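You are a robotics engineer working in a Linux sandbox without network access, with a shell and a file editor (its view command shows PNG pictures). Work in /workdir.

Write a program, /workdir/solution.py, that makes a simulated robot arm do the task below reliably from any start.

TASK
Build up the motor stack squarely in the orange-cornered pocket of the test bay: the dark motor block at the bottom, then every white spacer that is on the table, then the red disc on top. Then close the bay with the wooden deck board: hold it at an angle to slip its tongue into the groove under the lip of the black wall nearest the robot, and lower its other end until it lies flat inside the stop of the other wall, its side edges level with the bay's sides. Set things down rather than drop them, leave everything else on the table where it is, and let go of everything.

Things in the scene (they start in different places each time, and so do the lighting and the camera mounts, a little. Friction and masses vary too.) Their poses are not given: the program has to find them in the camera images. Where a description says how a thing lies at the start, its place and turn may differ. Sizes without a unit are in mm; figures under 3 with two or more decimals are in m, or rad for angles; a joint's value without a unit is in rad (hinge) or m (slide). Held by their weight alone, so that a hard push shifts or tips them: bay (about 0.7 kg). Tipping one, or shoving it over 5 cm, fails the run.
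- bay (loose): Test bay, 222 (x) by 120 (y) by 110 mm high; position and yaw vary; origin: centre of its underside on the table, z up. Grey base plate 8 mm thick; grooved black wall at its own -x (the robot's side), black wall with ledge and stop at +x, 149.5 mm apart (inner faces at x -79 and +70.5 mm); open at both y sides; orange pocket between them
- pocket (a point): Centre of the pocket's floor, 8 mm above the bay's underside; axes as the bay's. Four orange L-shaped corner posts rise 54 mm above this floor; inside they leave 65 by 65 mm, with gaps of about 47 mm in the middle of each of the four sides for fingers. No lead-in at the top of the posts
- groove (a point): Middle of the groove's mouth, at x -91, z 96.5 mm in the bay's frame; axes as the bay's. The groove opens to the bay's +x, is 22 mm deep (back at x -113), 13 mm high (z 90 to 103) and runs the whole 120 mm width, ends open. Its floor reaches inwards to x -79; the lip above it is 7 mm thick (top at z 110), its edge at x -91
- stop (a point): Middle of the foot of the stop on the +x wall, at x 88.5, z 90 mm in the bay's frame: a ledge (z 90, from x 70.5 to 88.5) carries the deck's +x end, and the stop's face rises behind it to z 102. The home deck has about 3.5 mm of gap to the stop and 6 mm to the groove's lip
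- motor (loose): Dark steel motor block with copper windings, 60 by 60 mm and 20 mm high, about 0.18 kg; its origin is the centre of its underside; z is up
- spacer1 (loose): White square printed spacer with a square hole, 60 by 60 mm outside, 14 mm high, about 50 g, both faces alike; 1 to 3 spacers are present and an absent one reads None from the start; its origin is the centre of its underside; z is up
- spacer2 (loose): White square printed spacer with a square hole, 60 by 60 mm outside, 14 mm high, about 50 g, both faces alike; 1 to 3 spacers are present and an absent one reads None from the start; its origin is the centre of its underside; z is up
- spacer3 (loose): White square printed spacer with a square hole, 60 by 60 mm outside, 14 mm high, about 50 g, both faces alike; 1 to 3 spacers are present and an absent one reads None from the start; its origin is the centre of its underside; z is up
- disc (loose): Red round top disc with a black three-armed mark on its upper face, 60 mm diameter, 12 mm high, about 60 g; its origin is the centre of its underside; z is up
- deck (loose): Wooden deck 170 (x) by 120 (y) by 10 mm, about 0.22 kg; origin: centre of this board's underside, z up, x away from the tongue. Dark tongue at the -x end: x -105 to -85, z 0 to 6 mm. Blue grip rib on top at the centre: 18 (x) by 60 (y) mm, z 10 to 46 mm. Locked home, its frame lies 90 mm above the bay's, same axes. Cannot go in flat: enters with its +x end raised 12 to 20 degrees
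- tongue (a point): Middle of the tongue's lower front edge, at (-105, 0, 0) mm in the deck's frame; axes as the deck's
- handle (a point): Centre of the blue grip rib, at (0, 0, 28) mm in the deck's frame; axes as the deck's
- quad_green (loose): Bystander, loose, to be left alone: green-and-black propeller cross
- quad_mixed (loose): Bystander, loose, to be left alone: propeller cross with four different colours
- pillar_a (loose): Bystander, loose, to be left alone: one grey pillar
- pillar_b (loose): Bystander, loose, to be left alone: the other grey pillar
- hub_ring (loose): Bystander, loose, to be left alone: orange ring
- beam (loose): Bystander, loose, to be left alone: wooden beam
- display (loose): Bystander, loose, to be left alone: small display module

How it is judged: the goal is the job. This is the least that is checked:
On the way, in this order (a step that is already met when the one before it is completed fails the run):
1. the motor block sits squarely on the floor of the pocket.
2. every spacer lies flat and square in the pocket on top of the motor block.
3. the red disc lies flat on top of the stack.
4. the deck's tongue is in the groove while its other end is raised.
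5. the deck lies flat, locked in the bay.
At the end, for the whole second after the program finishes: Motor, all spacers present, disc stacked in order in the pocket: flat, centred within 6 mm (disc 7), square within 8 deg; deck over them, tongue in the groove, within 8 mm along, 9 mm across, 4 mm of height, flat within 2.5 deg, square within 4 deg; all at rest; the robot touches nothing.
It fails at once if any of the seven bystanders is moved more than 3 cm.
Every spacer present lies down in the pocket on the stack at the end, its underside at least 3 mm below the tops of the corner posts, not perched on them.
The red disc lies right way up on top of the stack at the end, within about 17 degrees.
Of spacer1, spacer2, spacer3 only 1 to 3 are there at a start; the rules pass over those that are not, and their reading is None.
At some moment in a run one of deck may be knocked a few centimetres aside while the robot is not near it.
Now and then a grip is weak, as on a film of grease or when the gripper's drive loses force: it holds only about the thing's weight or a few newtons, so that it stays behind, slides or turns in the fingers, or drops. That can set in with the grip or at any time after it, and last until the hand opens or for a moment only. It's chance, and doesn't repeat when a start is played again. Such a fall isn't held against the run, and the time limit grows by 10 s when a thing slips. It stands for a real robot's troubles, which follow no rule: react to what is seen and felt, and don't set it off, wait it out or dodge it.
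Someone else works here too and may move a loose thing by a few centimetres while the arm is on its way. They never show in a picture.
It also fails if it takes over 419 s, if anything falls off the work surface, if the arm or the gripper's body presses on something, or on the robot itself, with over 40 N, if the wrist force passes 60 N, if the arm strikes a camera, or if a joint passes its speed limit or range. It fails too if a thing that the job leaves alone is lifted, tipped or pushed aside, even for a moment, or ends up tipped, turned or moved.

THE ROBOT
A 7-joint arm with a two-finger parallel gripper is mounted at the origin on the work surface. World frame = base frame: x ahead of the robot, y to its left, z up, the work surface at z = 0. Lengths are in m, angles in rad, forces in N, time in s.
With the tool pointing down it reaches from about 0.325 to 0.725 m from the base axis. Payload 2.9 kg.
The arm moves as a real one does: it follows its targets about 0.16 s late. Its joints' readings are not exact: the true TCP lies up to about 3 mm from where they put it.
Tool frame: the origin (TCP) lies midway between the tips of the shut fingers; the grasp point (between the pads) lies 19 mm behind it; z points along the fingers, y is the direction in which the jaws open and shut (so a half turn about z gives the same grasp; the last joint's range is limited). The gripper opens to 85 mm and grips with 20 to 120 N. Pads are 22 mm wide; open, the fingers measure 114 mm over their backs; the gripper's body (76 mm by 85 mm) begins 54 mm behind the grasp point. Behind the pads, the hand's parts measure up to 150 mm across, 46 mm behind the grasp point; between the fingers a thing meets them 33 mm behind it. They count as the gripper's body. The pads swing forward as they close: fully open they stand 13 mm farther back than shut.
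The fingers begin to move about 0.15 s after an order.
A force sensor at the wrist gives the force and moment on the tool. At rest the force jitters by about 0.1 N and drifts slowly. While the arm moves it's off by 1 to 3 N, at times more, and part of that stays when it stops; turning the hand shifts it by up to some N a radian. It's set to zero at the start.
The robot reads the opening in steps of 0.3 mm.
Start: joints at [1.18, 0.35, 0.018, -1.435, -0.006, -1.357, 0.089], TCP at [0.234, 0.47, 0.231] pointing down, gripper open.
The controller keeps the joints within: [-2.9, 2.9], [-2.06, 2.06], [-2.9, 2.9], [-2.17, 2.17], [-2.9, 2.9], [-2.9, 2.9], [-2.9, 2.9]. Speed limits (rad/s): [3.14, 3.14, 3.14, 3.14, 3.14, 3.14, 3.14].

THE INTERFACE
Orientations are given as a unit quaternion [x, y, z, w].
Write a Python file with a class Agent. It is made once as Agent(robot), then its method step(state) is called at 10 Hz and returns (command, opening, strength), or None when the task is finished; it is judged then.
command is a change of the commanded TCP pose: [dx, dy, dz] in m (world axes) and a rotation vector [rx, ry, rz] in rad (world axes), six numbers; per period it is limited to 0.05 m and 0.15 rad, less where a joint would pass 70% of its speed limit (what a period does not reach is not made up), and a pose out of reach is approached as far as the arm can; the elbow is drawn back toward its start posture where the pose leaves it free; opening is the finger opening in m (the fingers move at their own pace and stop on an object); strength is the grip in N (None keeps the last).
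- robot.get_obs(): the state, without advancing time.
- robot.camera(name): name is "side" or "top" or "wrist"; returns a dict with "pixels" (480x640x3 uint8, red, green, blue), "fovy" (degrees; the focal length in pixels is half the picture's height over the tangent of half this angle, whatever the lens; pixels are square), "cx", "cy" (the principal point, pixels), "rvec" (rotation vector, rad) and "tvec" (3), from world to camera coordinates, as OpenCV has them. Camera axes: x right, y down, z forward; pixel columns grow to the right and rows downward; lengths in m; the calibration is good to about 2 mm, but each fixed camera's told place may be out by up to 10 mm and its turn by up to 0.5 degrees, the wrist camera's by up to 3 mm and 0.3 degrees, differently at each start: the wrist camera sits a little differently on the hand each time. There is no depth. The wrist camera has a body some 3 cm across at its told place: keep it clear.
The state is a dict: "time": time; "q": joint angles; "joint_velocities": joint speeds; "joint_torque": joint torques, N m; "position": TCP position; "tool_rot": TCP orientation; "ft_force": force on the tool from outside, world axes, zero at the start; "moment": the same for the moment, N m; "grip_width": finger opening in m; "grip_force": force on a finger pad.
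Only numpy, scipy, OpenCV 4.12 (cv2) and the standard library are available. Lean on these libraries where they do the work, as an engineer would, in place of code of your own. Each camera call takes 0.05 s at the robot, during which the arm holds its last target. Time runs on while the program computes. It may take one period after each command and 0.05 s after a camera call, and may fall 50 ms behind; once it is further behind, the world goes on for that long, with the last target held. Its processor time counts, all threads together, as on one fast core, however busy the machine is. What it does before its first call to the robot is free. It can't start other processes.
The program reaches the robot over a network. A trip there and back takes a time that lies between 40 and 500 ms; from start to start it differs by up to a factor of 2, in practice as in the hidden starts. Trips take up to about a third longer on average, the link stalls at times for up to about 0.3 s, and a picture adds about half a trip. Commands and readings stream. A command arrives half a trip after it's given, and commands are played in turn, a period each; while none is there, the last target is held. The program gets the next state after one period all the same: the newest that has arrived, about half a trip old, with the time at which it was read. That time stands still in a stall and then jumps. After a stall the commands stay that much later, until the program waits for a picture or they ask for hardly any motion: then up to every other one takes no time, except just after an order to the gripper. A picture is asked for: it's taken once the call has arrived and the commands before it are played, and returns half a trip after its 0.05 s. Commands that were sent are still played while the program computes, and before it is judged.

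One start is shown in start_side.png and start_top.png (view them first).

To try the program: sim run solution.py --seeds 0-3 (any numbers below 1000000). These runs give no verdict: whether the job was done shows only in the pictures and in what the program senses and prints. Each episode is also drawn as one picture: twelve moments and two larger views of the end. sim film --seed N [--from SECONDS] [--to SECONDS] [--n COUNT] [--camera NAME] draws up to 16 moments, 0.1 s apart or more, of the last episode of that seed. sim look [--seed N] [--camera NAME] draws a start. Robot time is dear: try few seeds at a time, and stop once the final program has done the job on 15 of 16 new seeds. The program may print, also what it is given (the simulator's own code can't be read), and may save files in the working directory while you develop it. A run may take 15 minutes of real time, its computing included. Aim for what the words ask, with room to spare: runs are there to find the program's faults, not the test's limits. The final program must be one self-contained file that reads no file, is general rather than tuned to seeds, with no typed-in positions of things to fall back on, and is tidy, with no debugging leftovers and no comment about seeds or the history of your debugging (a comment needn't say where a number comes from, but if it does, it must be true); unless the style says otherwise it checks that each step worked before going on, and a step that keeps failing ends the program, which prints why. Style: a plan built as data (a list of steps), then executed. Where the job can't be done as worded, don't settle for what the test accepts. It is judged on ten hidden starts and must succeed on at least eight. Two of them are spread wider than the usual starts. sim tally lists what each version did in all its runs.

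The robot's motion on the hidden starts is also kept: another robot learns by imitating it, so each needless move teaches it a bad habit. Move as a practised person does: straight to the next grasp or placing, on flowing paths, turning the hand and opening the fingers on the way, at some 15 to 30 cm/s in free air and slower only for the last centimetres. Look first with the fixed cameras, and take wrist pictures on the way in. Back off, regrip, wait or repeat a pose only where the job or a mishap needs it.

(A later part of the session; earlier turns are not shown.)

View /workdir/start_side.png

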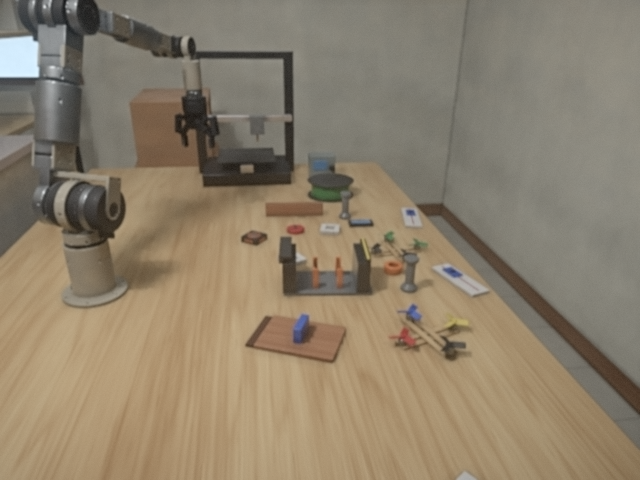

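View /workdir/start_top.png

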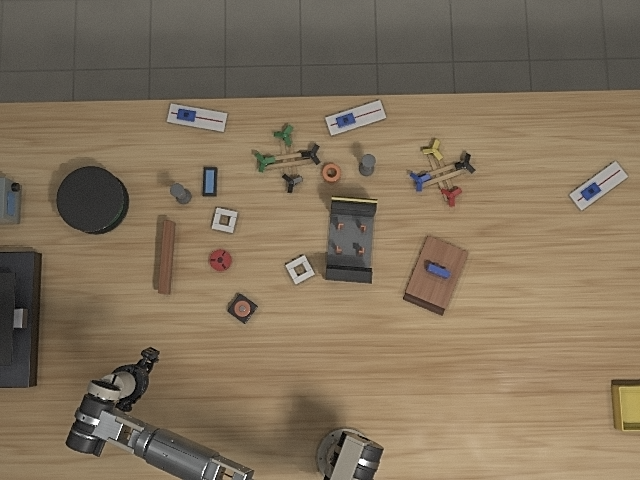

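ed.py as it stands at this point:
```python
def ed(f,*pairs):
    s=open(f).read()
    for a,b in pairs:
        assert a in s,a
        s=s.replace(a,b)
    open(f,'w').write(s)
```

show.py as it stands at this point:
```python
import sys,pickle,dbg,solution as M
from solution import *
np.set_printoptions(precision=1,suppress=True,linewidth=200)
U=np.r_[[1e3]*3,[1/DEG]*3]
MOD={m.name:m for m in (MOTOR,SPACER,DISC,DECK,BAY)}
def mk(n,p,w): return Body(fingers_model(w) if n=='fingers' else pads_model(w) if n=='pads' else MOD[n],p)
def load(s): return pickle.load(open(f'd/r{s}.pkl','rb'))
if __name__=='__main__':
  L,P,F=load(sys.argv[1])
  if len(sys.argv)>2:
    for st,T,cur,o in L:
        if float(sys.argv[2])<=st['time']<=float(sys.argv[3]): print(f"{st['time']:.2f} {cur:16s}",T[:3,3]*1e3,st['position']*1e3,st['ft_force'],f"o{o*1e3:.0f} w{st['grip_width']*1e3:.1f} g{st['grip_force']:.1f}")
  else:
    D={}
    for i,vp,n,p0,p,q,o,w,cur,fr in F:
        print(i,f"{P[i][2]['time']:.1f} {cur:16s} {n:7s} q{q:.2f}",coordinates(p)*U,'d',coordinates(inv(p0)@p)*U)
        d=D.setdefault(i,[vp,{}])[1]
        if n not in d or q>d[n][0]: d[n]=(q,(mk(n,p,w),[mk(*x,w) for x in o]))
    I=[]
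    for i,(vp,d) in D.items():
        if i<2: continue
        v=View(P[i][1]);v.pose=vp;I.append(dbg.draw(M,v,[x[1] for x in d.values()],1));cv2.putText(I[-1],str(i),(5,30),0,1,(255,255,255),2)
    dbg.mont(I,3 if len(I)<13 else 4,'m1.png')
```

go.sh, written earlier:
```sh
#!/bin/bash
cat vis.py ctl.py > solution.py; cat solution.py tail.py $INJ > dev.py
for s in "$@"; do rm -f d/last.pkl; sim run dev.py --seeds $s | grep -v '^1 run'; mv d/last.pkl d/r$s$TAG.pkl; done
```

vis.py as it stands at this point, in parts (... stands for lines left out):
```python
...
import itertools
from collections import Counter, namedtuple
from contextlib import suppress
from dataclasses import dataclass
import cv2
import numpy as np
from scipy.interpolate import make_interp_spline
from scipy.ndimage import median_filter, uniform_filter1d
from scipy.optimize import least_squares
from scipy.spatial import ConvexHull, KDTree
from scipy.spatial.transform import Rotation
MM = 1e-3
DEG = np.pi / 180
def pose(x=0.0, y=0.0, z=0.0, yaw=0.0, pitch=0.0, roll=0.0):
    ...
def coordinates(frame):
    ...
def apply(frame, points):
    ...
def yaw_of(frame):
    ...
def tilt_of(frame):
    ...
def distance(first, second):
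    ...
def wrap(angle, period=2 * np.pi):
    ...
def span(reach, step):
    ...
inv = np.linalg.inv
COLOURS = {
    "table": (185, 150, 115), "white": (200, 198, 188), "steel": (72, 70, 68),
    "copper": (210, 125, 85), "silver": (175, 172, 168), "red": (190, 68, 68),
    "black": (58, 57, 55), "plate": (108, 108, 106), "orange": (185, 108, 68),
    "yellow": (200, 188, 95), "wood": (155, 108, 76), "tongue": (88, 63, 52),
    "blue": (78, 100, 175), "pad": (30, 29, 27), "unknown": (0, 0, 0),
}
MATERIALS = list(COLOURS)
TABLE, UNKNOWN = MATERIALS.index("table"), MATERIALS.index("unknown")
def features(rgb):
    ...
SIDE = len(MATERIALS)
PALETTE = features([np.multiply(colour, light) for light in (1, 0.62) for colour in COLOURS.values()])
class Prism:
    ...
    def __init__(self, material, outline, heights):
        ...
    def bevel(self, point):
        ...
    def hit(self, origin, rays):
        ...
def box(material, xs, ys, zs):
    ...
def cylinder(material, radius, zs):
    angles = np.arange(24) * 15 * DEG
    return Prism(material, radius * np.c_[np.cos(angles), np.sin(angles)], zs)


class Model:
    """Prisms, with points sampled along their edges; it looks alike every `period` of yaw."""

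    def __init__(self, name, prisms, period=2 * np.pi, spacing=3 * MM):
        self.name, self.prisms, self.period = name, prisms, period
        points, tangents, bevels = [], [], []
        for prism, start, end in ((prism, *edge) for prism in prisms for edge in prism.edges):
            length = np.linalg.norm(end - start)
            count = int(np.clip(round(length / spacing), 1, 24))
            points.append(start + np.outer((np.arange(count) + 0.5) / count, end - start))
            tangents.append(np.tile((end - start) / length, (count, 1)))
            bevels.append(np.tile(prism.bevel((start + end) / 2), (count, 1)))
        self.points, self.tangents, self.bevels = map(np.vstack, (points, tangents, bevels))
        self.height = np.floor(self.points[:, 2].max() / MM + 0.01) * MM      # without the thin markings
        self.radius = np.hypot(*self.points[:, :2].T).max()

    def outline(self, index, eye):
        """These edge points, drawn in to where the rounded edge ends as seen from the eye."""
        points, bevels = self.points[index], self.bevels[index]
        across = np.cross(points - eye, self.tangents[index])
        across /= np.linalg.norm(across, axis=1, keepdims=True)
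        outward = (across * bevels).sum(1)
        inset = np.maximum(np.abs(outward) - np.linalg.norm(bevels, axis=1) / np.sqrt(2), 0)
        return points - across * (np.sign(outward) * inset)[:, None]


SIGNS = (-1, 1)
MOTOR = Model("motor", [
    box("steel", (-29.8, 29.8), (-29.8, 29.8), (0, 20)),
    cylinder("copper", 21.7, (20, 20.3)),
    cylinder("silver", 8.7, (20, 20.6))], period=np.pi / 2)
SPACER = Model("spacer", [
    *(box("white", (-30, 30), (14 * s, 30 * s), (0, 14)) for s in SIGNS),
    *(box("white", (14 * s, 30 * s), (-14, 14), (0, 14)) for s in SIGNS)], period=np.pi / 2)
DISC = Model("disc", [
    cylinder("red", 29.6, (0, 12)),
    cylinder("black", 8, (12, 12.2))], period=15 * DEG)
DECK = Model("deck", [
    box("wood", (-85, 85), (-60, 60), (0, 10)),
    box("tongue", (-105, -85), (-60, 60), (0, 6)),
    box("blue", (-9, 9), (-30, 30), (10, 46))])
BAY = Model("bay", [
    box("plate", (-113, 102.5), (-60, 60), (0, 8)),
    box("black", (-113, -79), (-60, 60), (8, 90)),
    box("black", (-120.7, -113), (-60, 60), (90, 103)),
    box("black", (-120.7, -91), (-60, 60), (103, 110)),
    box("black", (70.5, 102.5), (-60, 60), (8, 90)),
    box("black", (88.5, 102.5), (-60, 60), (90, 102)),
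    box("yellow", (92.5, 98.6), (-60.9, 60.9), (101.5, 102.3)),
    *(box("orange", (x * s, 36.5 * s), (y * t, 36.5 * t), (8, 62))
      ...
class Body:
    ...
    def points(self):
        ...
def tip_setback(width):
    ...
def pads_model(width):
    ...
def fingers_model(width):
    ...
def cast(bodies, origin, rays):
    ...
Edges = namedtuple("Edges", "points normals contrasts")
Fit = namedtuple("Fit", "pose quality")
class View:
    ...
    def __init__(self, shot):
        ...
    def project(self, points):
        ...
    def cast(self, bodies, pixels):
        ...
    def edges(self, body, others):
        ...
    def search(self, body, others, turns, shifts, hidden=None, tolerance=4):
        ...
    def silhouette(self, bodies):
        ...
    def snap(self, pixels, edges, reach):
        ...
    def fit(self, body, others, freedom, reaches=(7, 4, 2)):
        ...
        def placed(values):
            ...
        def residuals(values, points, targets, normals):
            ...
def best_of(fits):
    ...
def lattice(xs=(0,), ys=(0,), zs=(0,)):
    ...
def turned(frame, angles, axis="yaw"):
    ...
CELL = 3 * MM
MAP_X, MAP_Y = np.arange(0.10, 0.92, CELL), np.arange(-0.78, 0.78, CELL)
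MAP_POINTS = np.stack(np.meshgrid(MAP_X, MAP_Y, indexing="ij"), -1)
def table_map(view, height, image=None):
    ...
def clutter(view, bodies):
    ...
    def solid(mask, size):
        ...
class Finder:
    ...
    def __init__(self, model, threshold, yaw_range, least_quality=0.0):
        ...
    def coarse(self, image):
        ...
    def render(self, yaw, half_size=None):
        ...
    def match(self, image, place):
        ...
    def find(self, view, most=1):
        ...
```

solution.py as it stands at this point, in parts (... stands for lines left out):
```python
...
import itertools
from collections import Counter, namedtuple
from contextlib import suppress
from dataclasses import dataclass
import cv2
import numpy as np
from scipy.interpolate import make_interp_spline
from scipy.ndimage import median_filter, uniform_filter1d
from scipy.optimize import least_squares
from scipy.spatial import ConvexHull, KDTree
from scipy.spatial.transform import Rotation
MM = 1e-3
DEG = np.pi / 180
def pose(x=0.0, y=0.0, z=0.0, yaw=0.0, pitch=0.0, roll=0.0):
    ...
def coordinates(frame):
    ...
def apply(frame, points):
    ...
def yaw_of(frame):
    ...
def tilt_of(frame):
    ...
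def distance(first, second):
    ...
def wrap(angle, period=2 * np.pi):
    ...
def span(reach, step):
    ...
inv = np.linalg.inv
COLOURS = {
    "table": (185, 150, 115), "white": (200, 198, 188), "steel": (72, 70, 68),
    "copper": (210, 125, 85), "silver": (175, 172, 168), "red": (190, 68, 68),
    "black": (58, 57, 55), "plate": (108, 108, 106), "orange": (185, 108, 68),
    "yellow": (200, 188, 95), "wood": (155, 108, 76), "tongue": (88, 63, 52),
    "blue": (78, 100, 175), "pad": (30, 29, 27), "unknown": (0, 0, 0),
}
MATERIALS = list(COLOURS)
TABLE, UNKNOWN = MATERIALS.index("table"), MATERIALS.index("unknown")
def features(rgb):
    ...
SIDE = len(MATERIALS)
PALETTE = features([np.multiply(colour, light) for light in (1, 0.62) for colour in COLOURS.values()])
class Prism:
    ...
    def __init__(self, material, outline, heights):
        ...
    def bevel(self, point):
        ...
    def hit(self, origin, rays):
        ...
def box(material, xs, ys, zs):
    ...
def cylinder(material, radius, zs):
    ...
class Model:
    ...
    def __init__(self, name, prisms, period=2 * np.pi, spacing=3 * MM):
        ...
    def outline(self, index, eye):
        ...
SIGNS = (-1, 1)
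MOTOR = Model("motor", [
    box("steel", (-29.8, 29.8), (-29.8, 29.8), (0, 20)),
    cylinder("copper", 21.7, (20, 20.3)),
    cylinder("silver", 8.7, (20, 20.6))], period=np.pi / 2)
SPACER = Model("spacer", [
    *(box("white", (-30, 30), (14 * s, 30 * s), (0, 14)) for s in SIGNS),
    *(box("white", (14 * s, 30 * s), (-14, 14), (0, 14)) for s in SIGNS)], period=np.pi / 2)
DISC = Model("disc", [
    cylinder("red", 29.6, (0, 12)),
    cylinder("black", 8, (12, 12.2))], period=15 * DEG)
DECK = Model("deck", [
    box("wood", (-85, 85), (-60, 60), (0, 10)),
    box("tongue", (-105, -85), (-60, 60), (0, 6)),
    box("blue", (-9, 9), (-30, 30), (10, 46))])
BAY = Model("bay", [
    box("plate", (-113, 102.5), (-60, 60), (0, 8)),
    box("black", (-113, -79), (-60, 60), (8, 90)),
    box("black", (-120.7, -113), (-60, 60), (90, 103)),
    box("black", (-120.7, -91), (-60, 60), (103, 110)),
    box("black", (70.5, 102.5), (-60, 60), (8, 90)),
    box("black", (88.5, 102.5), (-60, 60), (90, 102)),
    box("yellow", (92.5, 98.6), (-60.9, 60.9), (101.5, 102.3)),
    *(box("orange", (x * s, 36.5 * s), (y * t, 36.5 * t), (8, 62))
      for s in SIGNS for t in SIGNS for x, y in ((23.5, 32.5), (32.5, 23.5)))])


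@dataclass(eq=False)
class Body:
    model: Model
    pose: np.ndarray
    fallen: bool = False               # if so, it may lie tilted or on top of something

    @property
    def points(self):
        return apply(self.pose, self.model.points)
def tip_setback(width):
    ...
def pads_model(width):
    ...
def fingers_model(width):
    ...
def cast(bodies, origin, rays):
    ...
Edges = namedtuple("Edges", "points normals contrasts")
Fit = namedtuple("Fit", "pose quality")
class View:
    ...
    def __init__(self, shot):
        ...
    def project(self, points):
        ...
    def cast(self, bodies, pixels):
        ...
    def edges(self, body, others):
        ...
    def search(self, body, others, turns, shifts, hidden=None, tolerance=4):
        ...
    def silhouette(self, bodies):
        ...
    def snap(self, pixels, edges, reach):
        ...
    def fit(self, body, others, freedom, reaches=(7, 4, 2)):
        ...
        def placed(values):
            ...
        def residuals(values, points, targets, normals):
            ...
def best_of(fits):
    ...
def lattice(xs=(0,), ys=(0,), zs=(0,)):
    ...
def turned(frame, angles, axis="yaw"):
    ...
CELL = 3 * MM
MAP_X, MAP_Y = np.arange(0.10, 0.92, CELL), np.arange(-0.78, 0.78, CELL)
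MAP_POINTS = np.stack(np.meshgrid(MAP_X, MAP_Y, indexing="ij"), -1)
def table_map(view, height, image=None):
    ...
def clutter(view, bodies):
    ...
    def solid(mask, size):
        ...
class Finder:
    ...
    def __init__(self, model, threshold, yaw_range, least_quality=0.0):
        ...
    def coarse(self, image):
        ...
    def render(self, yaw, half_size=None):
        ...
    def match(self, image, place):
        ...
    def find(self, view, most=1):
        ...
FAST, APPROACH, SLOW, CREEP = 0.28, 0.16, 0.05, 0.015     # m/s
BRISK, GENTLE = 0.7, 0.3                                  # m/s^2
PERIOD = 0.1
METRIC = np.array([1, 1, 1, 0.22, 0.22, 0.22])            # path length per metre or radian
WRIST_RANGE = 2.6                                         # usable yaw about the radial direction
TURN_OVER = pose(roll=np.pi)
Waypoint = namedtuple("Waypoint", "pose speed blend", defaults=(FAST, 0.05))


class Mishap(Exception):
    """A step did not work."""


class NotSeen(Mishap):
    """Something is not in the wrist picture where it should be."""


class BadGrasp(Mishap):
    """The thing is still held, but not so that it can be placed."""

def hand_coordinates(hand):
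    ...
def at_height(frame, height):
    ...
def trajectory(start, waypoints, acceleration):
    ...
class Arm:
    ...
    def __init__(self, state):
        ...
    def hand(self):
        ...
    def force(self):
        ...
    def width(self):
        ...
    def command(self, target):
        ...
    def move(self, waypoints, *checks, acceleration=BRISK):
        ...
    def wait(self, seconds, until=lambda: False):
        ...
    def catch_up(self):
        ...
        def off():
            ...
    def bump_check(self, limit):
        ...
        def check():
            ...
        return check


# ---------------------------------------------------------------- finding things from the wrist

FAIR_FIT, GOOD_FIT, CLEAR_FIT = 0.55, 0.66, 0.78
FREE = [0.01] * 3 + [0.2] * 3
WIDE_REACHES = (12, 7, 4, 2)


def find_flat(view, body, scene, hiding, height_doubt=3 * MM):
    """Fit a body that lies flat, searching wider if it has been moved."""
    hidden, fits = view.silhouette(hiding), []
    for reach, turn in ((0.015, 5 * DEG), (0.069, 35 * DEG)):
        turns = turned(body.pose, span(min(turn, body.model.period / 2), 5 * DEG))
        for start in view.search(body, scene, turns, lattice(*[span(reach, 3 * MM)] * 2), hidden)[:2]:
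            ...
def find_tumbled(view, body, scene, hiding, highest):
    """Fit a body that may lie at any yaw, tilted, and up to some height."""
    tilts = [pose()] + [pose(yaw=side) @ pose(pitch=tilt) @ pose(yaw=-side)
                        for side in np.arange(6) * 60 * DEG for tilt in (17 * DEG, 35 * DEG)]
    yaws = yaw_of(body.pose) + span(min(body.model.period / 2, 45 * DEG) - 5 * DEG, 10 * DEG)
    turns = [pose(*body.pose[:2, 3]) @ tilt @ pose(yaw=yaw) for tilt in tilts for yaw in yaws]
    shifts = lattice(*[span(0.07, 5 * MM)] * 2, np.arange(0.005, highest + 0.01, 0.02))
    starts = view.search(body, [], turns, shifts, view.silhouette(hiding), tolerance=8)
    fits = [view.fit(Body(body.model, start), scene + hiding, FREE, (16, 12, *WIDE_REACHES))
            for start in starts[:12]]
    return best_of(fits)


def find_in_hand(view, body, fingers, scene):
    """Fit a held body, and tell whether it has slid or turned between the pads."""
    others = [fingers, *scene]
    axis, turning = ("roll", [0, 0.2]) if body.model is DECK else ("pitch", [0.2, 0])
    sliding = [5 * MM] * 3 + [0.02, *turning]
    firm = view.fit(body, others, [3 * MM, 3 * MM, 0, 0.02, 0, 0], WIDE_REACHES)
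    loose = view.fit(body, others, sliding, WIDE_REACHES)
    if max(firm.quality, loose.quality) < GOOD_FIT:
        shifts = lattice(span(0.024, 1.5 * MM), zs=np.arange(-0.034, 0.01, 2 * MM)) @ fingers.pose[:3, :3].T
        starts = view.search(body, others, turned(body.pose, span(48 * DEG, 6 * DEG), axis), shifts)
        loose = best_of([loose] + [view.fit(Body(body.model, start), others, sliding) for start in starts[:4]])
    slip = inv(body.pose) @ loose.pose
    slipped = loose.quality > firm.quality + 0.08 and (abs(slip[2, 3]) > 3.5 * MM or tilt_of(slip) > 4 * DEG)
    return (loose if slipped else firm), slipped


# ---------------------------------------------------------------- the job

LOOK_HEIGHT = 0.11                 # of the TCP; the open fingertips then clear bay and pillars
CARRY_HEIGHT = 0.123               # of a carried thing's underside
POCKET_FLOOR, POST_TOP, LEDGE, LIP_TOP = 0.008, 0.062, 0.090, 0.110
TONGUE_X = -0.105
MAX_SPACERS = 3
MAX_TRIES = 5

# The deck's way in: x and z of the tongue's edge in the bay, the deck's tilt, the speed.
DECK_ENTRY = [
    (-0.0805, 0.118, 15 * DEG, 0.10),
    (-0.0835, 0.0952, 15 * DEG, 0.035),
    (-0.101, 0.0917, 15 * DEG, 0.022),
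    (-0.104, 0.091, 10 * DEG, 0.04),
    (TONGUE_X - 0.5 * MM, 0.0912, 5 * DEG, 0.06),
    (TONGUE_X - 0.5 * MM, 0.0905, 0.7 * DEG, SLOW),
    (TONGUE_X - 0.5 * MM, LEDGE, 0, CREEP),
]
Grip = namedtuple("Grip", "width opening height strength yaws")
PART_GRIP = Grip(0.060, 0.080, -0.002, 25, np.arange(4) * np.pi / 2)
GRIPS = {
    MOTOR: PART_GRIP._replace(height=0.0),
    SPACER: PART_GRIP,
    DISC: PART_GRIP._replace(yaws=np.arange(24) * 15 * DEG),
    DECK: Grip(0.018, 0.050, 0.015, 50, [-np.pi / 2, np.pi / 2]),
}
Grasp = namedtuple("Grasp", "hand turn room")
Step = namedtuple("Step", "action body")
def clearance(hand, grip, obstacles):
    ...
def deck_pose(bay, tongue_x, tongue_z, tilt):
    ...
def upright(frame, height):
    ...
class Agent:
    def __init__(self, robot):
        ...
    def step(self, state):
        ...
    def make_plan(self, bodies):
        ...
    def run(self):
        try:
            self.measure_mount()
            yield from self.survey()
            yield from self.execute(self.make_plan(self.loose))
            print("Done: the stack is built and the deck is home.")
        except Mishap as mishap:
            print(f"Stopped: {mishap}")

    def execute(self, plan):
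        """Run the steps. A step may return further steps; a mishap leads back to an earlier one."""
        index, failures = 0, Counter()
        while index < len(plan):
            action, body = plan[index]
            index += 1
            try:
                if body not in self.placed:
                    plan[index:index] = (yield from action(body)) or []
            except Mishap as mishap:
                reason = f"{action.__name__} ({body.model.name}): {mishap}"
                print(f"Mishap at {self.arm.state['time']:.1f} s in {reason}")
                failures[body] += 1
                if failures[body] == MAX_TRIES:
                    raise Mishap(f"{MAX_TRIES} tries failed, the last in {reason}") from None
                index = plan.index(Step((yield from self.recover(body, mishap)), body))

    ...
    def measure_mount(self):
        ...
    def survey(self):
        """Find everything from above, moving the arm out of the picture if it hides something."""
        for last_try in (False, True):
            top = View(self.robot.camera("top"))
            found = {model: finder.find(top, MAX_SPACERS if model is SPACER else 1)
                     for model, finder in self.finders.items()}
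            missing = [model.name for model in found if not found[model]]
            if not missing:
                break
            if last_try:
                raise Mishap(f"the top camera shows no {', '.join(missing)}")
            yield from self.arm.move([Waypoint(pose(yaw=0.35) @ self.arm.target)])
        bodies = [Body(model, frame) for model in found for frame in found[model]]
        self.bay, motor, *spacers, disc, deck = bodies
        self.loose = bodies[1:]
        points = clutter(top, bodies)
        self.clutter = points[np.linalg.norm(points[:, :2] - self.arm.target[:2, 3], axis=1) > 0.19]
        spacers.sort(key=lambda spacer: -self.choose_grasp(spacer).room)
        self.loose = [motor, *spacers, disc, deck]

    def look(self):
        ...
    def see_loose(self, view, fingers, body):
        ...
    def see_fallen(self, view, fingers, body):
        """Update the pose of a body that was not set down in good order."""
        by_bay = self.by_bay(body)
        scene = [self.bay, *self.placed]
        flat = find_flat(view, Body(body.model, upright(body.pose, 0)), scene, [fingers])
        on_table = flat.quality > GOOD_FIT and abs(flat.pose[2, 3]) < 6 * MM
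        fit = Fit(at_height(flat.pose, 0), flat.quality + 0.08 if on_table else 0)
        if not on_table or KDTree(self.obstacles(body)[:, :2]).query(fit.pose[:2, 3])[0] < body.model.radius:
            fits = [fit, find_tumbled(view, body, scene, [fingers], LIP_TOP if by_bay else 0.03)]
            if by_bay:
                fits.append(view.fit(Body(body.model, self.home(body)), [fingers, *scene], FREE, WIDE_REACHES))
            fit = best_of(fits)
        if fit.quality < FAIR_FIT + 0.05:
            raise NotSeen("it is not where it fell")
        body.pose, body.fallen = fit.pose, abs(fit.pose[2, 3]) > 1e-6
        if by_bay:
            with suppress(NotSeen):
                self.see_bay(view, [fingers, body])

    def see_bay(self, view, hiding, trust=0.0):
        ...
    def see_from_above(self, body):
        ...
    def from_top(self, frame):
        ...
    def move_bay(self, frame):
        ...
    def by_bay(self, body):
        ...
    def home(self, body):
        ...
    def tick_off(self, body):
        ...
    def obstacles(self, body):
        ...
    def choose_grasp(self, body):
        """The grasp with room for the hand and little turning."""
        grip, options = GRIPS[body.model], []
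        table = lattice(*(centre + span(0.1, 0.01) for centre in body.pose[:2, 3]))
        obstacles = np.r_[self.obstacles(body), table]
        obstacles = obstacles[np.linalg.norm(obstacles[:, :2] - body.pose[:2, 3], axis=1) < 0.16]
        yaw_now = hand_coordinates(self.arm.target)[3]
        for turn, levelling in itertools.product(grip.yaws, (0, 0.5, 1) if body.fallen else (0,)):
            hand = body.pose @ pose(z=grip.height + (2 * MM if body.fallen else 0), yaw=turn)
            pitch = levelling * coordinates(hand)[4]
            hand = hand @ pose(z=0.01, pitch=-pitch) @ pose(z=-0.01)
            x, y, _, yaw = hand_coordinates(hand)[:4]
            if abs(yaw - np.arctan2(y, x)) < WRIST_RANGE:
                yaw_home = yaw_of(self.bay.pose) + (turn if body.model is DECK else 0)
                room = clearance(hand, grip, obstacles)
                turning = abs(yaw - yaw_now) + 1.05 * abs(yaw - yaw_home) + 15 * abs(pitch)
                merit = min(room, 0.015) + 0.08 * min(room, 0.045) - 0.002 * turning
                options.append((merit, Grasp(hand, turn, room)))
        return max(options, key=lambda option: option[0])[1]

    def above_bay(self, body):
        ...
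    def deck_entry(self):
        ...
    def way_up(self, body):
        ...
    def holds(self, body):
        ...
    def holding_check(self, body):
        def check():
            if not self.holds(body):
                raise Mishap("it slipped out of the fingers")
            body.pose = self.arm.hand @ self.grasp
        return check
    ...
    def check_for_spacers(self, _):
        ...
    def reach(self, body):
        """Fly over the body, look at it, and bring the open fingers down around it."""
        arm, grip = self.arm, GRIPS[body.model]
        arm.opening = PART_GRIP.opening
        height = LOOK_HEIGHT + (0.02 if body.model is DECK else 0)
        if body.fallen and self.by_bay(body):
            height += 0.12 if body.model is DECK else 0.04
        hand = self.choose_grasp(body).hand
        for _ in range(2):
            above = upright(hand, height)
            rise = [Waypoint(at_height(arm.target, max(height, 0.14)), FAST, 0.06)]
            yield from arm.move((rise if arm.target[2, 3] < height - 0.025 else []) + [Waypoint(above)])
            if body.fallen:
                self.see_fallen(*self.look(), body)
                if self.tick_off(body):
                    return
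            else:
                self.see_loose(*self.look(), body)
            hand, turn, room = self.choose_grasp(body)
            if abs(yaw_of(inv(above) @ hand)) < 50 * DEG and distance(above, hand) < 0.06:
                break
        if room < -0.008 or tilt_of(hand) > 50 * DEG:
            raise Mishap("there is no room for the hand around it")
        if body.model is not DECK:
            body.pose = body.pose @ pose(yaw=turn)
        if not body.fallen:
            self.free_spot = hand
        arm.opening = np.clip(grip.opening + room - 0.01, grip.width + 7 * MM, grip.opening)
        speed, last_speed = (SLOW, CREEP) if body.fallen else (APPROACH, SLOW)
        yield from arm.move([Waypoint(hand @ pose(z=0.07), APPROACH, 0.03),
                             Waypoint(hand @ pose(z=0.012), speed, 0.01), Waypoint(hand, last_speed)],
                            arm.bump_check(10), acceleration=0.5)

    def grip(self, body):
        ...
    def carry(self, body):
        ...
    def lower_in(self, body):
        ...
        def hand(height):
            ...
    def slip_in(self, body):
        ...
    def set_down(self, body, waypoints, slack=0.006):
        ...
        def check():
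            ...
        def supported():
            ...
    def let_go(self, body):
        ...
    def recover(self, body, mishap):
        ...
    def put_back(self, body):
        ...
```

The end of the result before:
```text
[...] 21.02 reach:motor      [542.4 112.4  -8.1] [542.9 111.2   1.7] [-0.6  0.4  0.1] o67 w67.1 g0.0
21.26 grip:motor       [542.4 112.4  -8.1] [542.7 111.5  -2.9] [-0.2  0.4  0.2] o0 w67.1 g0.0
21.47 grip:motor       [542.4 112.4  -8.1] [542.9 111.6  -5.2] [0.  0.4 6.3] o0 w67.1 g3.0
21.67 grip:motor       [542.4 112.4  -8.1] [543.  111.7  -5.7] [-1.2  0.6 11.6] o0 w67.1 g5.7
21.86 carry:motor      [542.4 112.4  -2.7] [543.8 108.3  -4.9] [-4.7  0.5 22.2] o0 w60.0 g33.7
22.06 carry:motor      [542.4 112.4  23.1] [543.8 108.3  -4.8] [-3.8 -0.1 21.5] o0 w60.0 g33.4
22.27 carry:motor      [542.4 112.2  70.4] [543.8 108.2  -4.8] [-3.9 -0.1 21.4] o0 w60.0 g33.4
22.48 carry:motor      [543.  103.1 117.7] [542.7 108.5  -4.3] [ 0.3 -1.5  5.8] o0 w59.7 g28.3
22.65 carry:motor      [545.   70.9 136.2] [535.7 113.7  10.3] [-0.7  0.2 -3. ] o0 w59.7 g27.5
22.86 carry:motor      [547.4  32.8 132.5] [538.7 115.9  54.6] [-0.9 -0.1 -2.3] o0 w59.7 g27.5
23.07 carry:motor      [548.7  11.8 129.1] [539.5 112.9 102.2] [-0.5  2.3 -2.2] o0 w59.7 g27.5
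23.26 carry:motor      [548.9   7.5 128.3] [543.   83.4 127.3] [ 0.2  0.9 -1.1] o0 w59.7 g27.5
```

```bash
cd /workdir; python3 - <<'E'
from ed import ed
s=open('ctl.py').read()
a=s.index('    tilts = [pose()] +');b=s.index('def find_in_hand')
s=s[:a]+'''    def attitudes(place, tilts, yaw_step):
        leans = [pose()] + [pose(yaw=side) @ pose(pitch=tilt * DEG) @ pose(yaw=-side)
                            for side in np.arange(6) * 60 * DEG for tilt in tilts]
        yaws = yaw_of(body.pose) + span(min(body.model.period / 2, 45 * DEG) - 5 * DEG, yaw_step * DEG)
        return [pose(*place) @ lean @ pose(yaw=yaw) for lean in leans for yaw in yaws]

    hidden, eye, fits = view.silhouette(hiding), view.pose[:3, 3], []
    far = lattice(*[span(0.11, 7 * MM)] * 2, np.arange(0.01, highest, 0.03))
    for rough in view.search(body, [], attitudes(body.pose[:2, 3], [28], 20), far, hidden, tolerance=11)[:3]:
        place = rough[:3, 3]
        near = np.vstack([lattice(*[span(0.015, 3 * MM)] * 2) + (eye - place) * share for share in span(0.12, 0.04)])
        for start in view.search(body, [], attitudes(place, [18, 40], 13), near, hidden, tolerance=6)[:6]:
            fits.append(view.fit(Body(body.model, start), hiding, FREE, (14, 10, 7)))
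            fits[-1] = view.fit(Body(body.model, fits[-1].pose), scene + hiding, FREE)
        if best_of(fits).quality > GOOD_FIT:
            break
    frame, quality = best_of(fits)
    sunk = max(-Body(body.model, frame).points[:, 2].min(), 0)
    sight = eye - frame[:3, 3]
    return Fit(pose(*sight * sunk / sight[2]) @ frame, quality)


'''+s[b:]
a=s.index('        on_table = flat.quality');b=s.index('        if by_bay:\n            with suppress')
s=s[:a]+'''        on_table = flat.quality > GOOD_FIT and flat.pose[2, 3] < 6 * MM
        fits = [flat._replace(quality=flat.quality + 0.08 if on_table else 0)]
        if not on_table or KDTree(self.obstacles(body)[:, :2]).query(flat.pose[:2, 3])[0] < body.model.radius:
            fits.append(find_tumbled(view, body, scene, [fingers], LIP_TOP if by_bay else 0.03))
            if by_bay:
                fits.append(view.fit(Body(body.model, self.home(body)), [fingers, *scene], FREE, WIDE_REACHES))
        seen, quality = best_of(fits)
        if quality < FAIR_FIT or any(np.linalg.norm((part.pose - seen)[:3, 3]) < 8 * MM for part in self.placed):
            raise NotSeen("it is not where it fell")
        body.fallen = seen[2, 3] > 6 * MM or tilt_of(seen) > 6 * DEG
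        body.pose = seen if body.fallen else upright(seen, 0)
'''+s[b:]
open('ctl.py','w').write(s)
ed('ctl.py',('(2 * MM if body.fallen else 0)','(3 * MM if body.fallen else 0)'),
('''            if not self.holds(body):
                raise Mishap("it slipped out of the fingers")
            body.pose = self.arm.hand @ self.grasp
''','''            held = self.arm.hand @ self.grasp
            if not self.holds(body):
                body.pose = pose(*0.7 * (held - body.pose)[:2, 3]) @ body.pose      # about where it lands
                raise Mishap("it slipped out of the fingers")
            body.pose = held
'''),
('''        hand = self.choose_grasp(body).hand
''','''        hand = pose(*body.pose[:2, 3], yaw=yaw_of(arm.target)) if body.fallen else self.choose_grasp(body).hand
'''),
('height += 0.12 if body.model is DECK else 0.04','height += 0.12 if body.model is DECK else 0.025'),
('distance(above, hand) < 0.06:','distance(above, hand) < (0.025 if body.fallen else 0.06):'),
)
E
cat vis.py ctl.py > solution.py
cat > t5.py <<'E'
from show import *
import time
L,P,F=load('4i');I=[]
for k in (4,18,20,22):
    i,vp,n,p0,p,q,o,w,cur,fr=[f for f in F if f[0]==k][0];v=View(P[i][1]);v.pose=vp;O=[mk(*x,w) for x in o];t=time.time()
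    f=find_tumbled(v,mk(n,upright(O[-1].pose,0),w),O[:-1],O[-1:],.11);print(coordinates(f.pose)*U,f.quality,time.time()-t)
E
OMP_NUM_THREADS=1 python3 t5.py
echo "[('carry:motor','d<.06'),('carry:spacer','d<.04'),('carry:disc','d<.05'),('carry:deck','d<.08')]" > inj.txt
INJ=inj.py TAG=i ./go.sh 1 | cut -c1-200; python3 show.py 1i > o.txt
```

View /workdir/m1.png

```text
[545.1 112.    3.3   9.7   2.6   3.9] 0.877906976744186 2.4578423500061035
[557.8  33.5  61.5 -12.8  -1.1  12.5] 1.0 0.7390463352203369
[557.3  32.6  61.  -53.9   7.7  10.7] 0.959349593495935 0.7764887809753418
[555.7  32.   57.1 -70.4  10.4   4.4] 0.9611650485436893 0.6736414432525635
seed 1: ran (68.61 s, 23.48 s of it while the program computed)
  peaks (forces smoothed over 0.04 s; joint_speed as a share of its limit): {'wrist_N': 21.41, 'joint_speed': 0.43}; upsets: ['deck knocked at 39.8 s']
  printed:
    DROP ('carry:motor', 'd<.06') 8.1
    Mishap at 9.2 s in carry (motor): it slipped out of the fingers
    Mishap at 10.5 s in reach (motor): it is not where it fell
    Mishap at 28.3 s in reach (motor): it is not where it was
    Mishap at 46.6 s in carry (motor): it is not seen where it was gripped
    Mishap at 66.8 s in carry (motor): it is not seen where it was gripped
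    Stopped: 5 tries failed, the last in carry (motor): it is not seen where it was gripped
seed 1 drawn, picture: /workdir/pics/film_13_1.png
```

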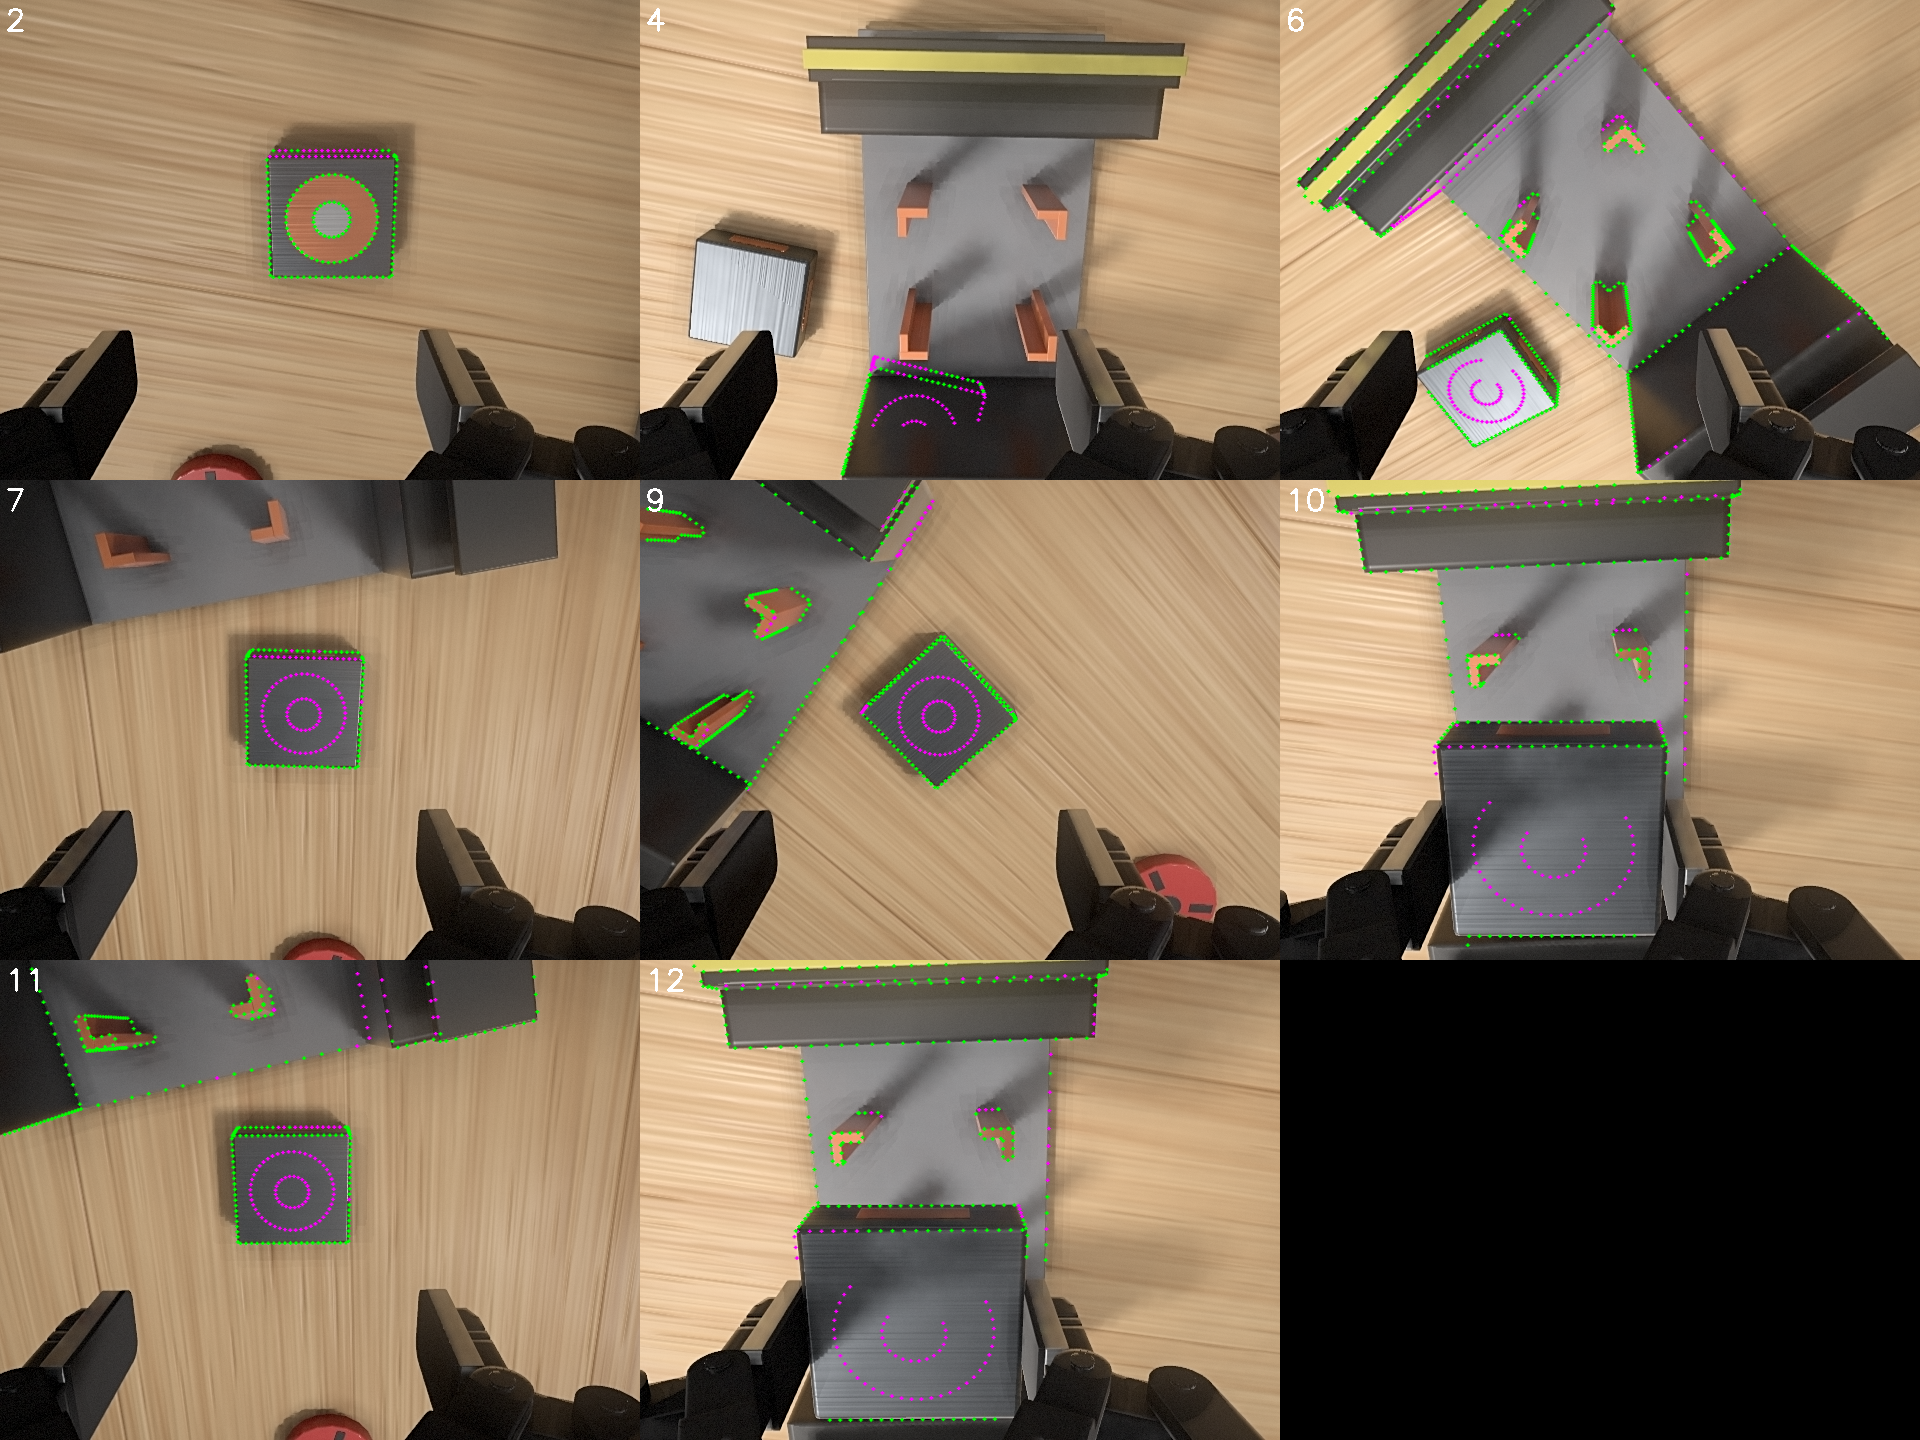

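```bash
cd /workdir; python3 - <<'E'
from ed import ed
ed('ctl.py',('''class NotSeen(''','''class GiveUp(Exception):
    """The job cannot be finished."""


class NotSeen('''),
('''        except Mishap as mishap:
            print(f"Stopped: {mishap}")''','''        except GiveUp as reason:
            print(f"Stopped: {reason}")'''),
('raise Mishap(f"{MAX_TRIES}','raise GiveUp(f"{MAX_TRIES}'),('raise Mishap(f"the top camera','raise GiveUp(f"the top camera'),
('''def find_in_hand''','''def upside_down(view, body, hiding):
    """Whether the markings on top of the motor or the disc are missing from the picture."""
    if body.model not in (MOTOR, DISC):
        return False
    edges = view.edges(body, hiding)
    marking = np.hypot(*edges.points[:, :2].T) < 0.025
    seen = view.snap(view.project(apply(body.pose, edges.points)), edges, 2)[1]
    return marking.sum() > 10 and seen[marking].mean() < 0.35


def find_in_hand'''),
('''        body.fallen = seen[2, 3]''','''        if upside_down(view, Body(body.model, seen), [fingers]):
            raise GiveUp(f"the {body.model.name} has fallen upside down, and this program cannot turn it over")
        body.fallen = seen[2, 3]'''),
('''        hand = pose(*body.pose[:2, 3], yaw=yaw_of(arm.target)) if body.fallen else self.choose_grasp(body).hand
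''','''        hand = self.choose_grasp(body).hand
        if body.fallen and self.by_bay(body):
            height += 0.12 if body.model is DECK else 0.025
            if body.model is not DECK:
                hand = pose(*body.pose[:2, 3], yaw=yaw_of(self.bay.pose))
'''),
('''        if body.fallen and self.by_bay(body):
            height += 0.12 if body.model is DECK else 0.025
        hand =''','''        hand ='''))
ed('vis.py',('box("plate", (-113, 102.5)','box("plate", (-113, 105)'))
E
echo "[('carry:spacer','d<.04'),('carry:disc','d<.04'),('carry:deck','d<.08'),('slip_in:deck','z<.128')]" > inj.txt
INJ=inj.py TAG=i ./go.sh 3 | cut -c1-200; python3 show.py 3i > o.txt
```

View /workdir/m1.png

```text
seed 3: ran (66.64 s, 22.88 s of it while the program computed)
  peaks (forces smoothed over 0.04 s; joint_speed as a share of its limit): {'wrist_N': 19.83, 'joint_speed': 0.27}; upsets: ['motor was moved 25 mm at 2.9 s', 'deck knocked at 39.0 s']
  printed:
    DROP ('carry:spacer', 'd<.04') 22.1
    Mishap at 23.3 s in carry (spacer): it slipped out of the fingers
    Mishap at 24.6 s in reach (spacer): it is not where it fell
    Mishap at 33.8 s in reach (spacer): it is not where it fell
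    Mishap at 49.6 s in reach (spacer): it is not where it fell
    Mishap at 60.4 s in reach (spacer): it is not where it fell
    Stopped: 5 tries failed, the last in reach (spacer): it is not where it fell
seed 3 drawn, picture: /workdir/pics/film_14_3.png
```

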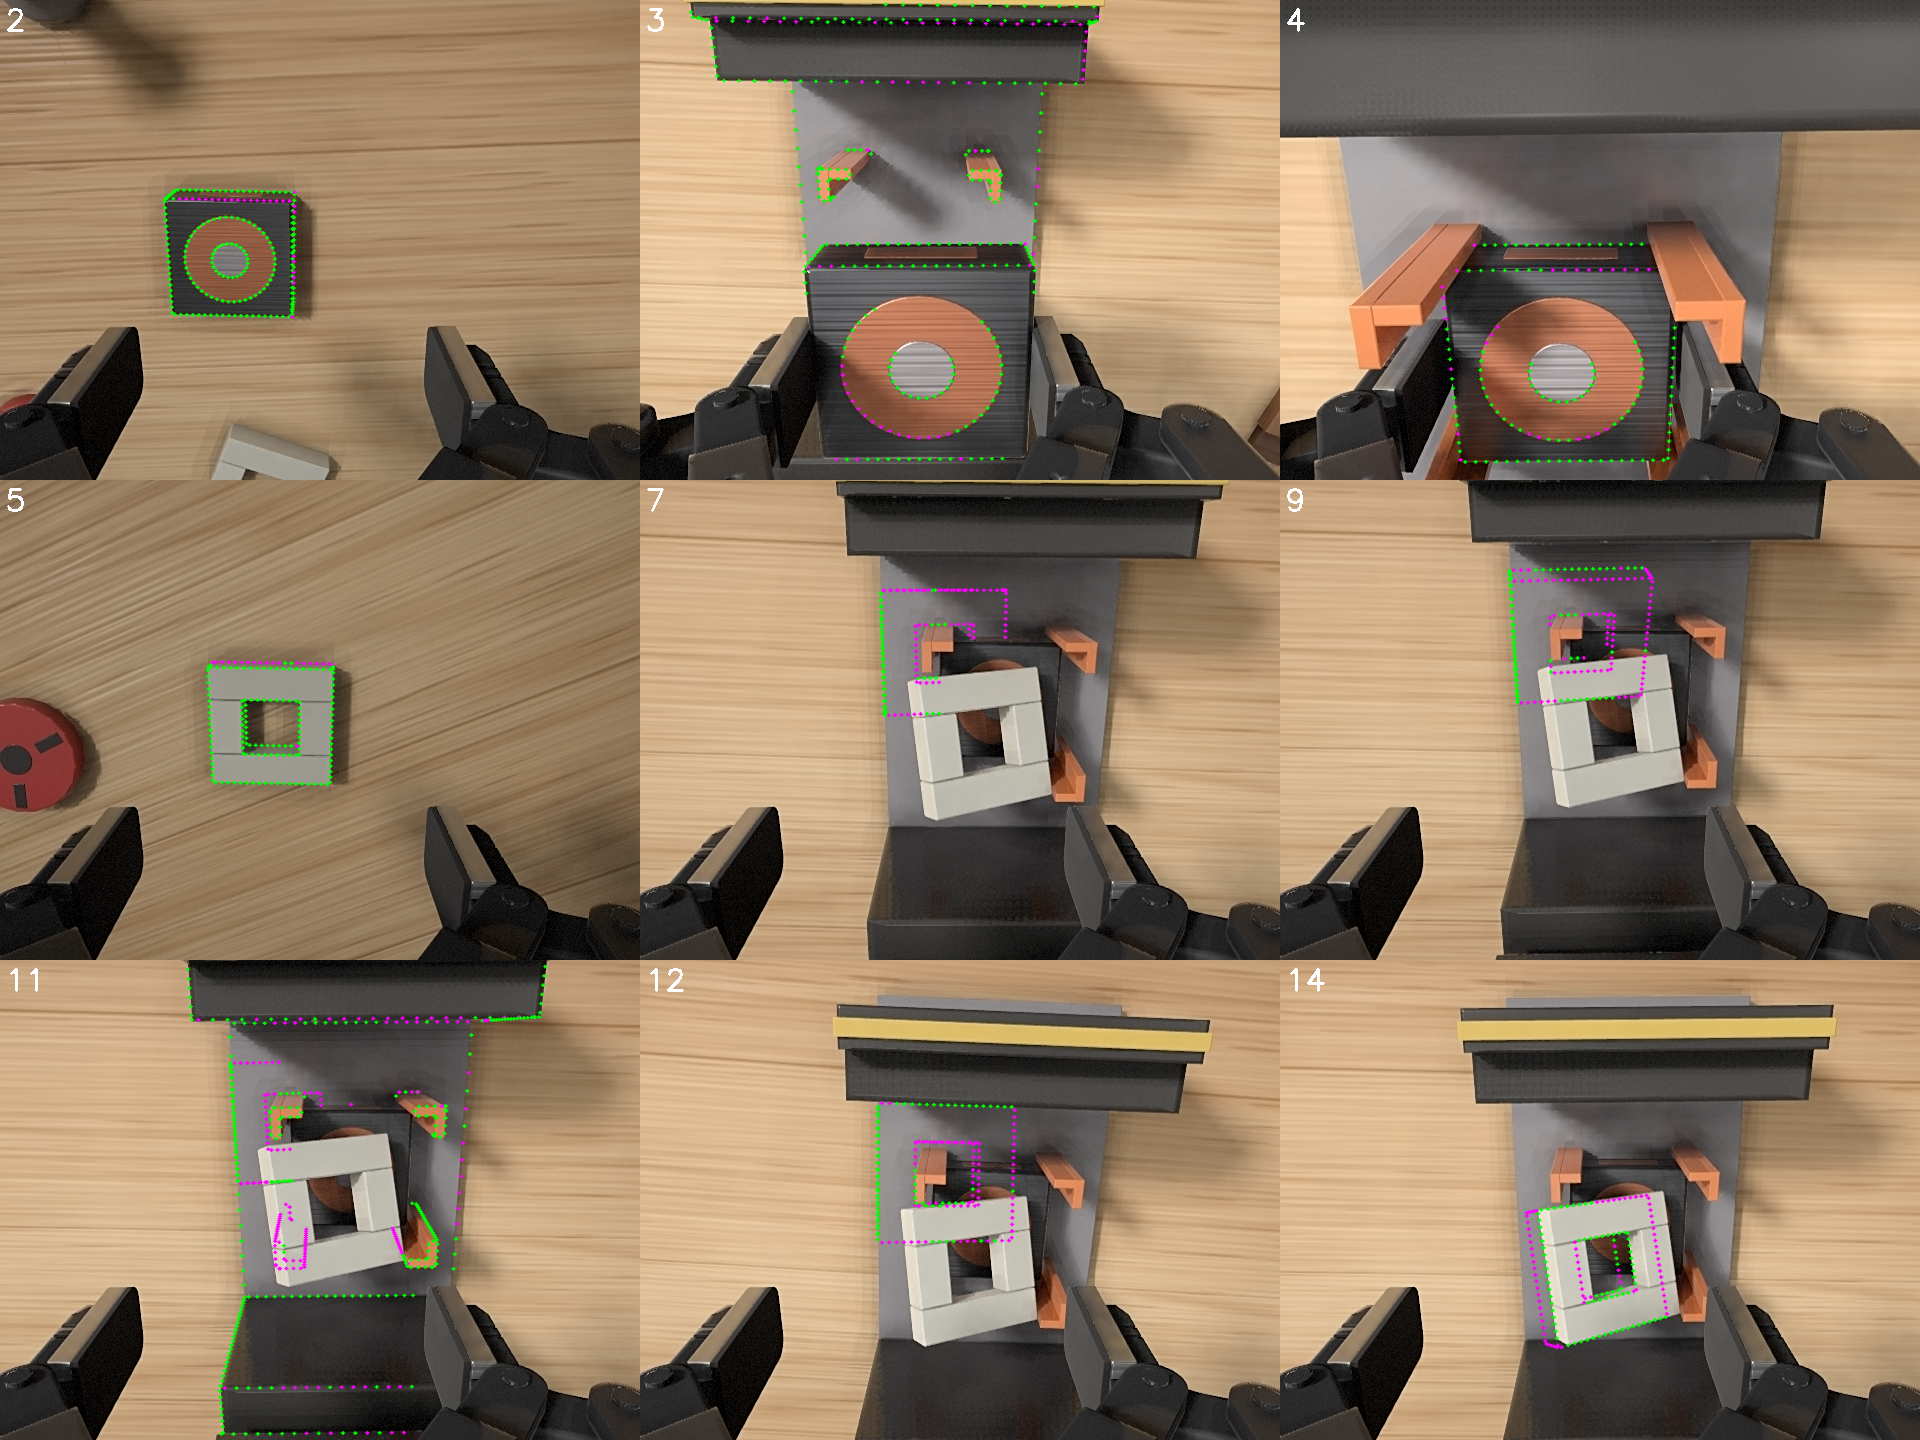

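```bash
cd /workdir; python3 - <<'E'
from ed import ed
s=open('ctl.py').read()
a=s.index('    for rough in view.search');b=s.index('    frame, quality = best_of(fits)')
s=s[:a]+'''    backdrops = [[BACKDROP], []] if highest > POST_TOP else [[]]
    roughs = [view.search(body, backdrop, attitudes(body.pose[:2, 3], [28], 20), far, hidden, tolerance=11)
              for backdrop in backdrops]
    for rank, (backdrop, rough) in itertools.product(range(3), zip(backdrops, roughs)):
        place = rough[rank][:3, 3]
        near = np.vstack([lattice(*[span(0.015, 3 * MM)] * 2) + (eye - place) * share for share in span(0.12, 0.04)])
        for start in view.search(body, backdrop, attitudes(place, [18, 40], 13), near, hidden, tolerance=6)[:6]:
            alone = view.fit(Body(body.model, start), hiding + backdrop, FREE, (14, *WIDE_REACHES))
            among = view.fit(Body(body.model, alone.pose), hiding + scene, FREE)
            fits.append(Fit(among.pose, (alone.quality + among.quality) / 2))
        if best_of(fits).quality > CLEAR_FIT:
            break
'''+s[b:]
open('ctl.py','w').write(s)
ed('ctl.py',('POCKET_FLOOR, POST_TOP, LEDGE, LIP_TOP = 0.008, 0.062, 0.090, 0.110\nTONGUE_X = -0.105\n',''),
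('WIDE_REACHES = (12, 7, 4, 2)\n','WIDE_REACHES = (12, 7, 4, 2)\nBACKDROP = Body(Model("grey ground", [box("plate", (-999, 999), (-999, 999), (-51, -50))]), pose())\n'),
('''        if quality < FAIR_FIT or any(''','''        askew = seen[2, 3] > 6 * MM or tilt_of(seen) > 6 * DEG
        if quality > FAIR_FIT and upside_down(view, Body(body.model, seen), [fingers]):
            raise (NotSeen if askew else GiveUp)(f"the {body.model.name} seems to have fallen upside down")
        if quality < GOOD_FIT or any('''),
('''        if upside_down(view, Body(body.model, seen), [fingers]):
            raise GiveUp(f"the {body.model.name} has fallen upside down, and this program cannot turn it over")
        body.fallen = seen[2, 3] > 6 * MM or tilt_of(seen) > 6 * DEG
        body.pose = seen if body.fallen else upright(seen, 0)
''','''        body.pose, body.fallen = seen if askew else upright(seen, 0), askew
'''))
ed('vis.py',('''

@dataclass(eq=False)''','''POCKET_FLOOR, POST_TOP, LEDGE, LIP_TOP = 0.008, 0.062, 0.090, 0.110
TONGUE_X = -0.105


@dataclass(eq=False)'''),('(-113, 105)','(-113, 109)'))
E
cat vis.py ctl.py > solution.py
cat > t5.py <<'E'
from show import *
import time
for s,ks in(('4i',(4,18)),('3i',(7,9,11,12,14))):
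  L,P,F=load(s)
  for k in ks:
    i,vp,n,p0,p,q,o,w,cur,fr=[f for f in F if f[0]==k][0];v=View(P[i][1]);v.pose=vp;O=[mk(*x,w) for x in o];t=time.time()
    f=find_tumbled(v,mk(n,upright(O[-1].pose,0),w),O[:-1],O[-1:],.11);print(coordinates(f.pose)*U,f.quality,time.time()-t)
E
sed -i 's/DECK,BAY)}/DECK,BAY,BACKDROP.model)}/' show.py
OMP_NUM_THREADS=1 python3 t5.py
```

```text
[544.9 111.7   4.6  10.6   5.3   3.9] 0.875 4.313668966293335
[557.7  33.5  61.4 -12.9  -1.1  12.5] 1.0 1.0259997844696045
[ 524.4 -116.8   48.1    9.2   16.    27.1] 0.8184692872831931 4.3694212436676025
[ 524.  -116.5   47.4    9.2   15.8   16.7] 0.6323634288974469 11.63217830657959
[ 433.3 -107.   107.3    2.7   36.8  -20.5] 0.7287325456498389 11.158651351928711
[ 524.3 -116.4   48.2    9.3   16.6   27.4] 0.8350341450843963 4.995702266693115
[ 522.4 -117.6   42.3    9.7   17.3    9.4] 0.6531335382513661 10.67132306098938
```

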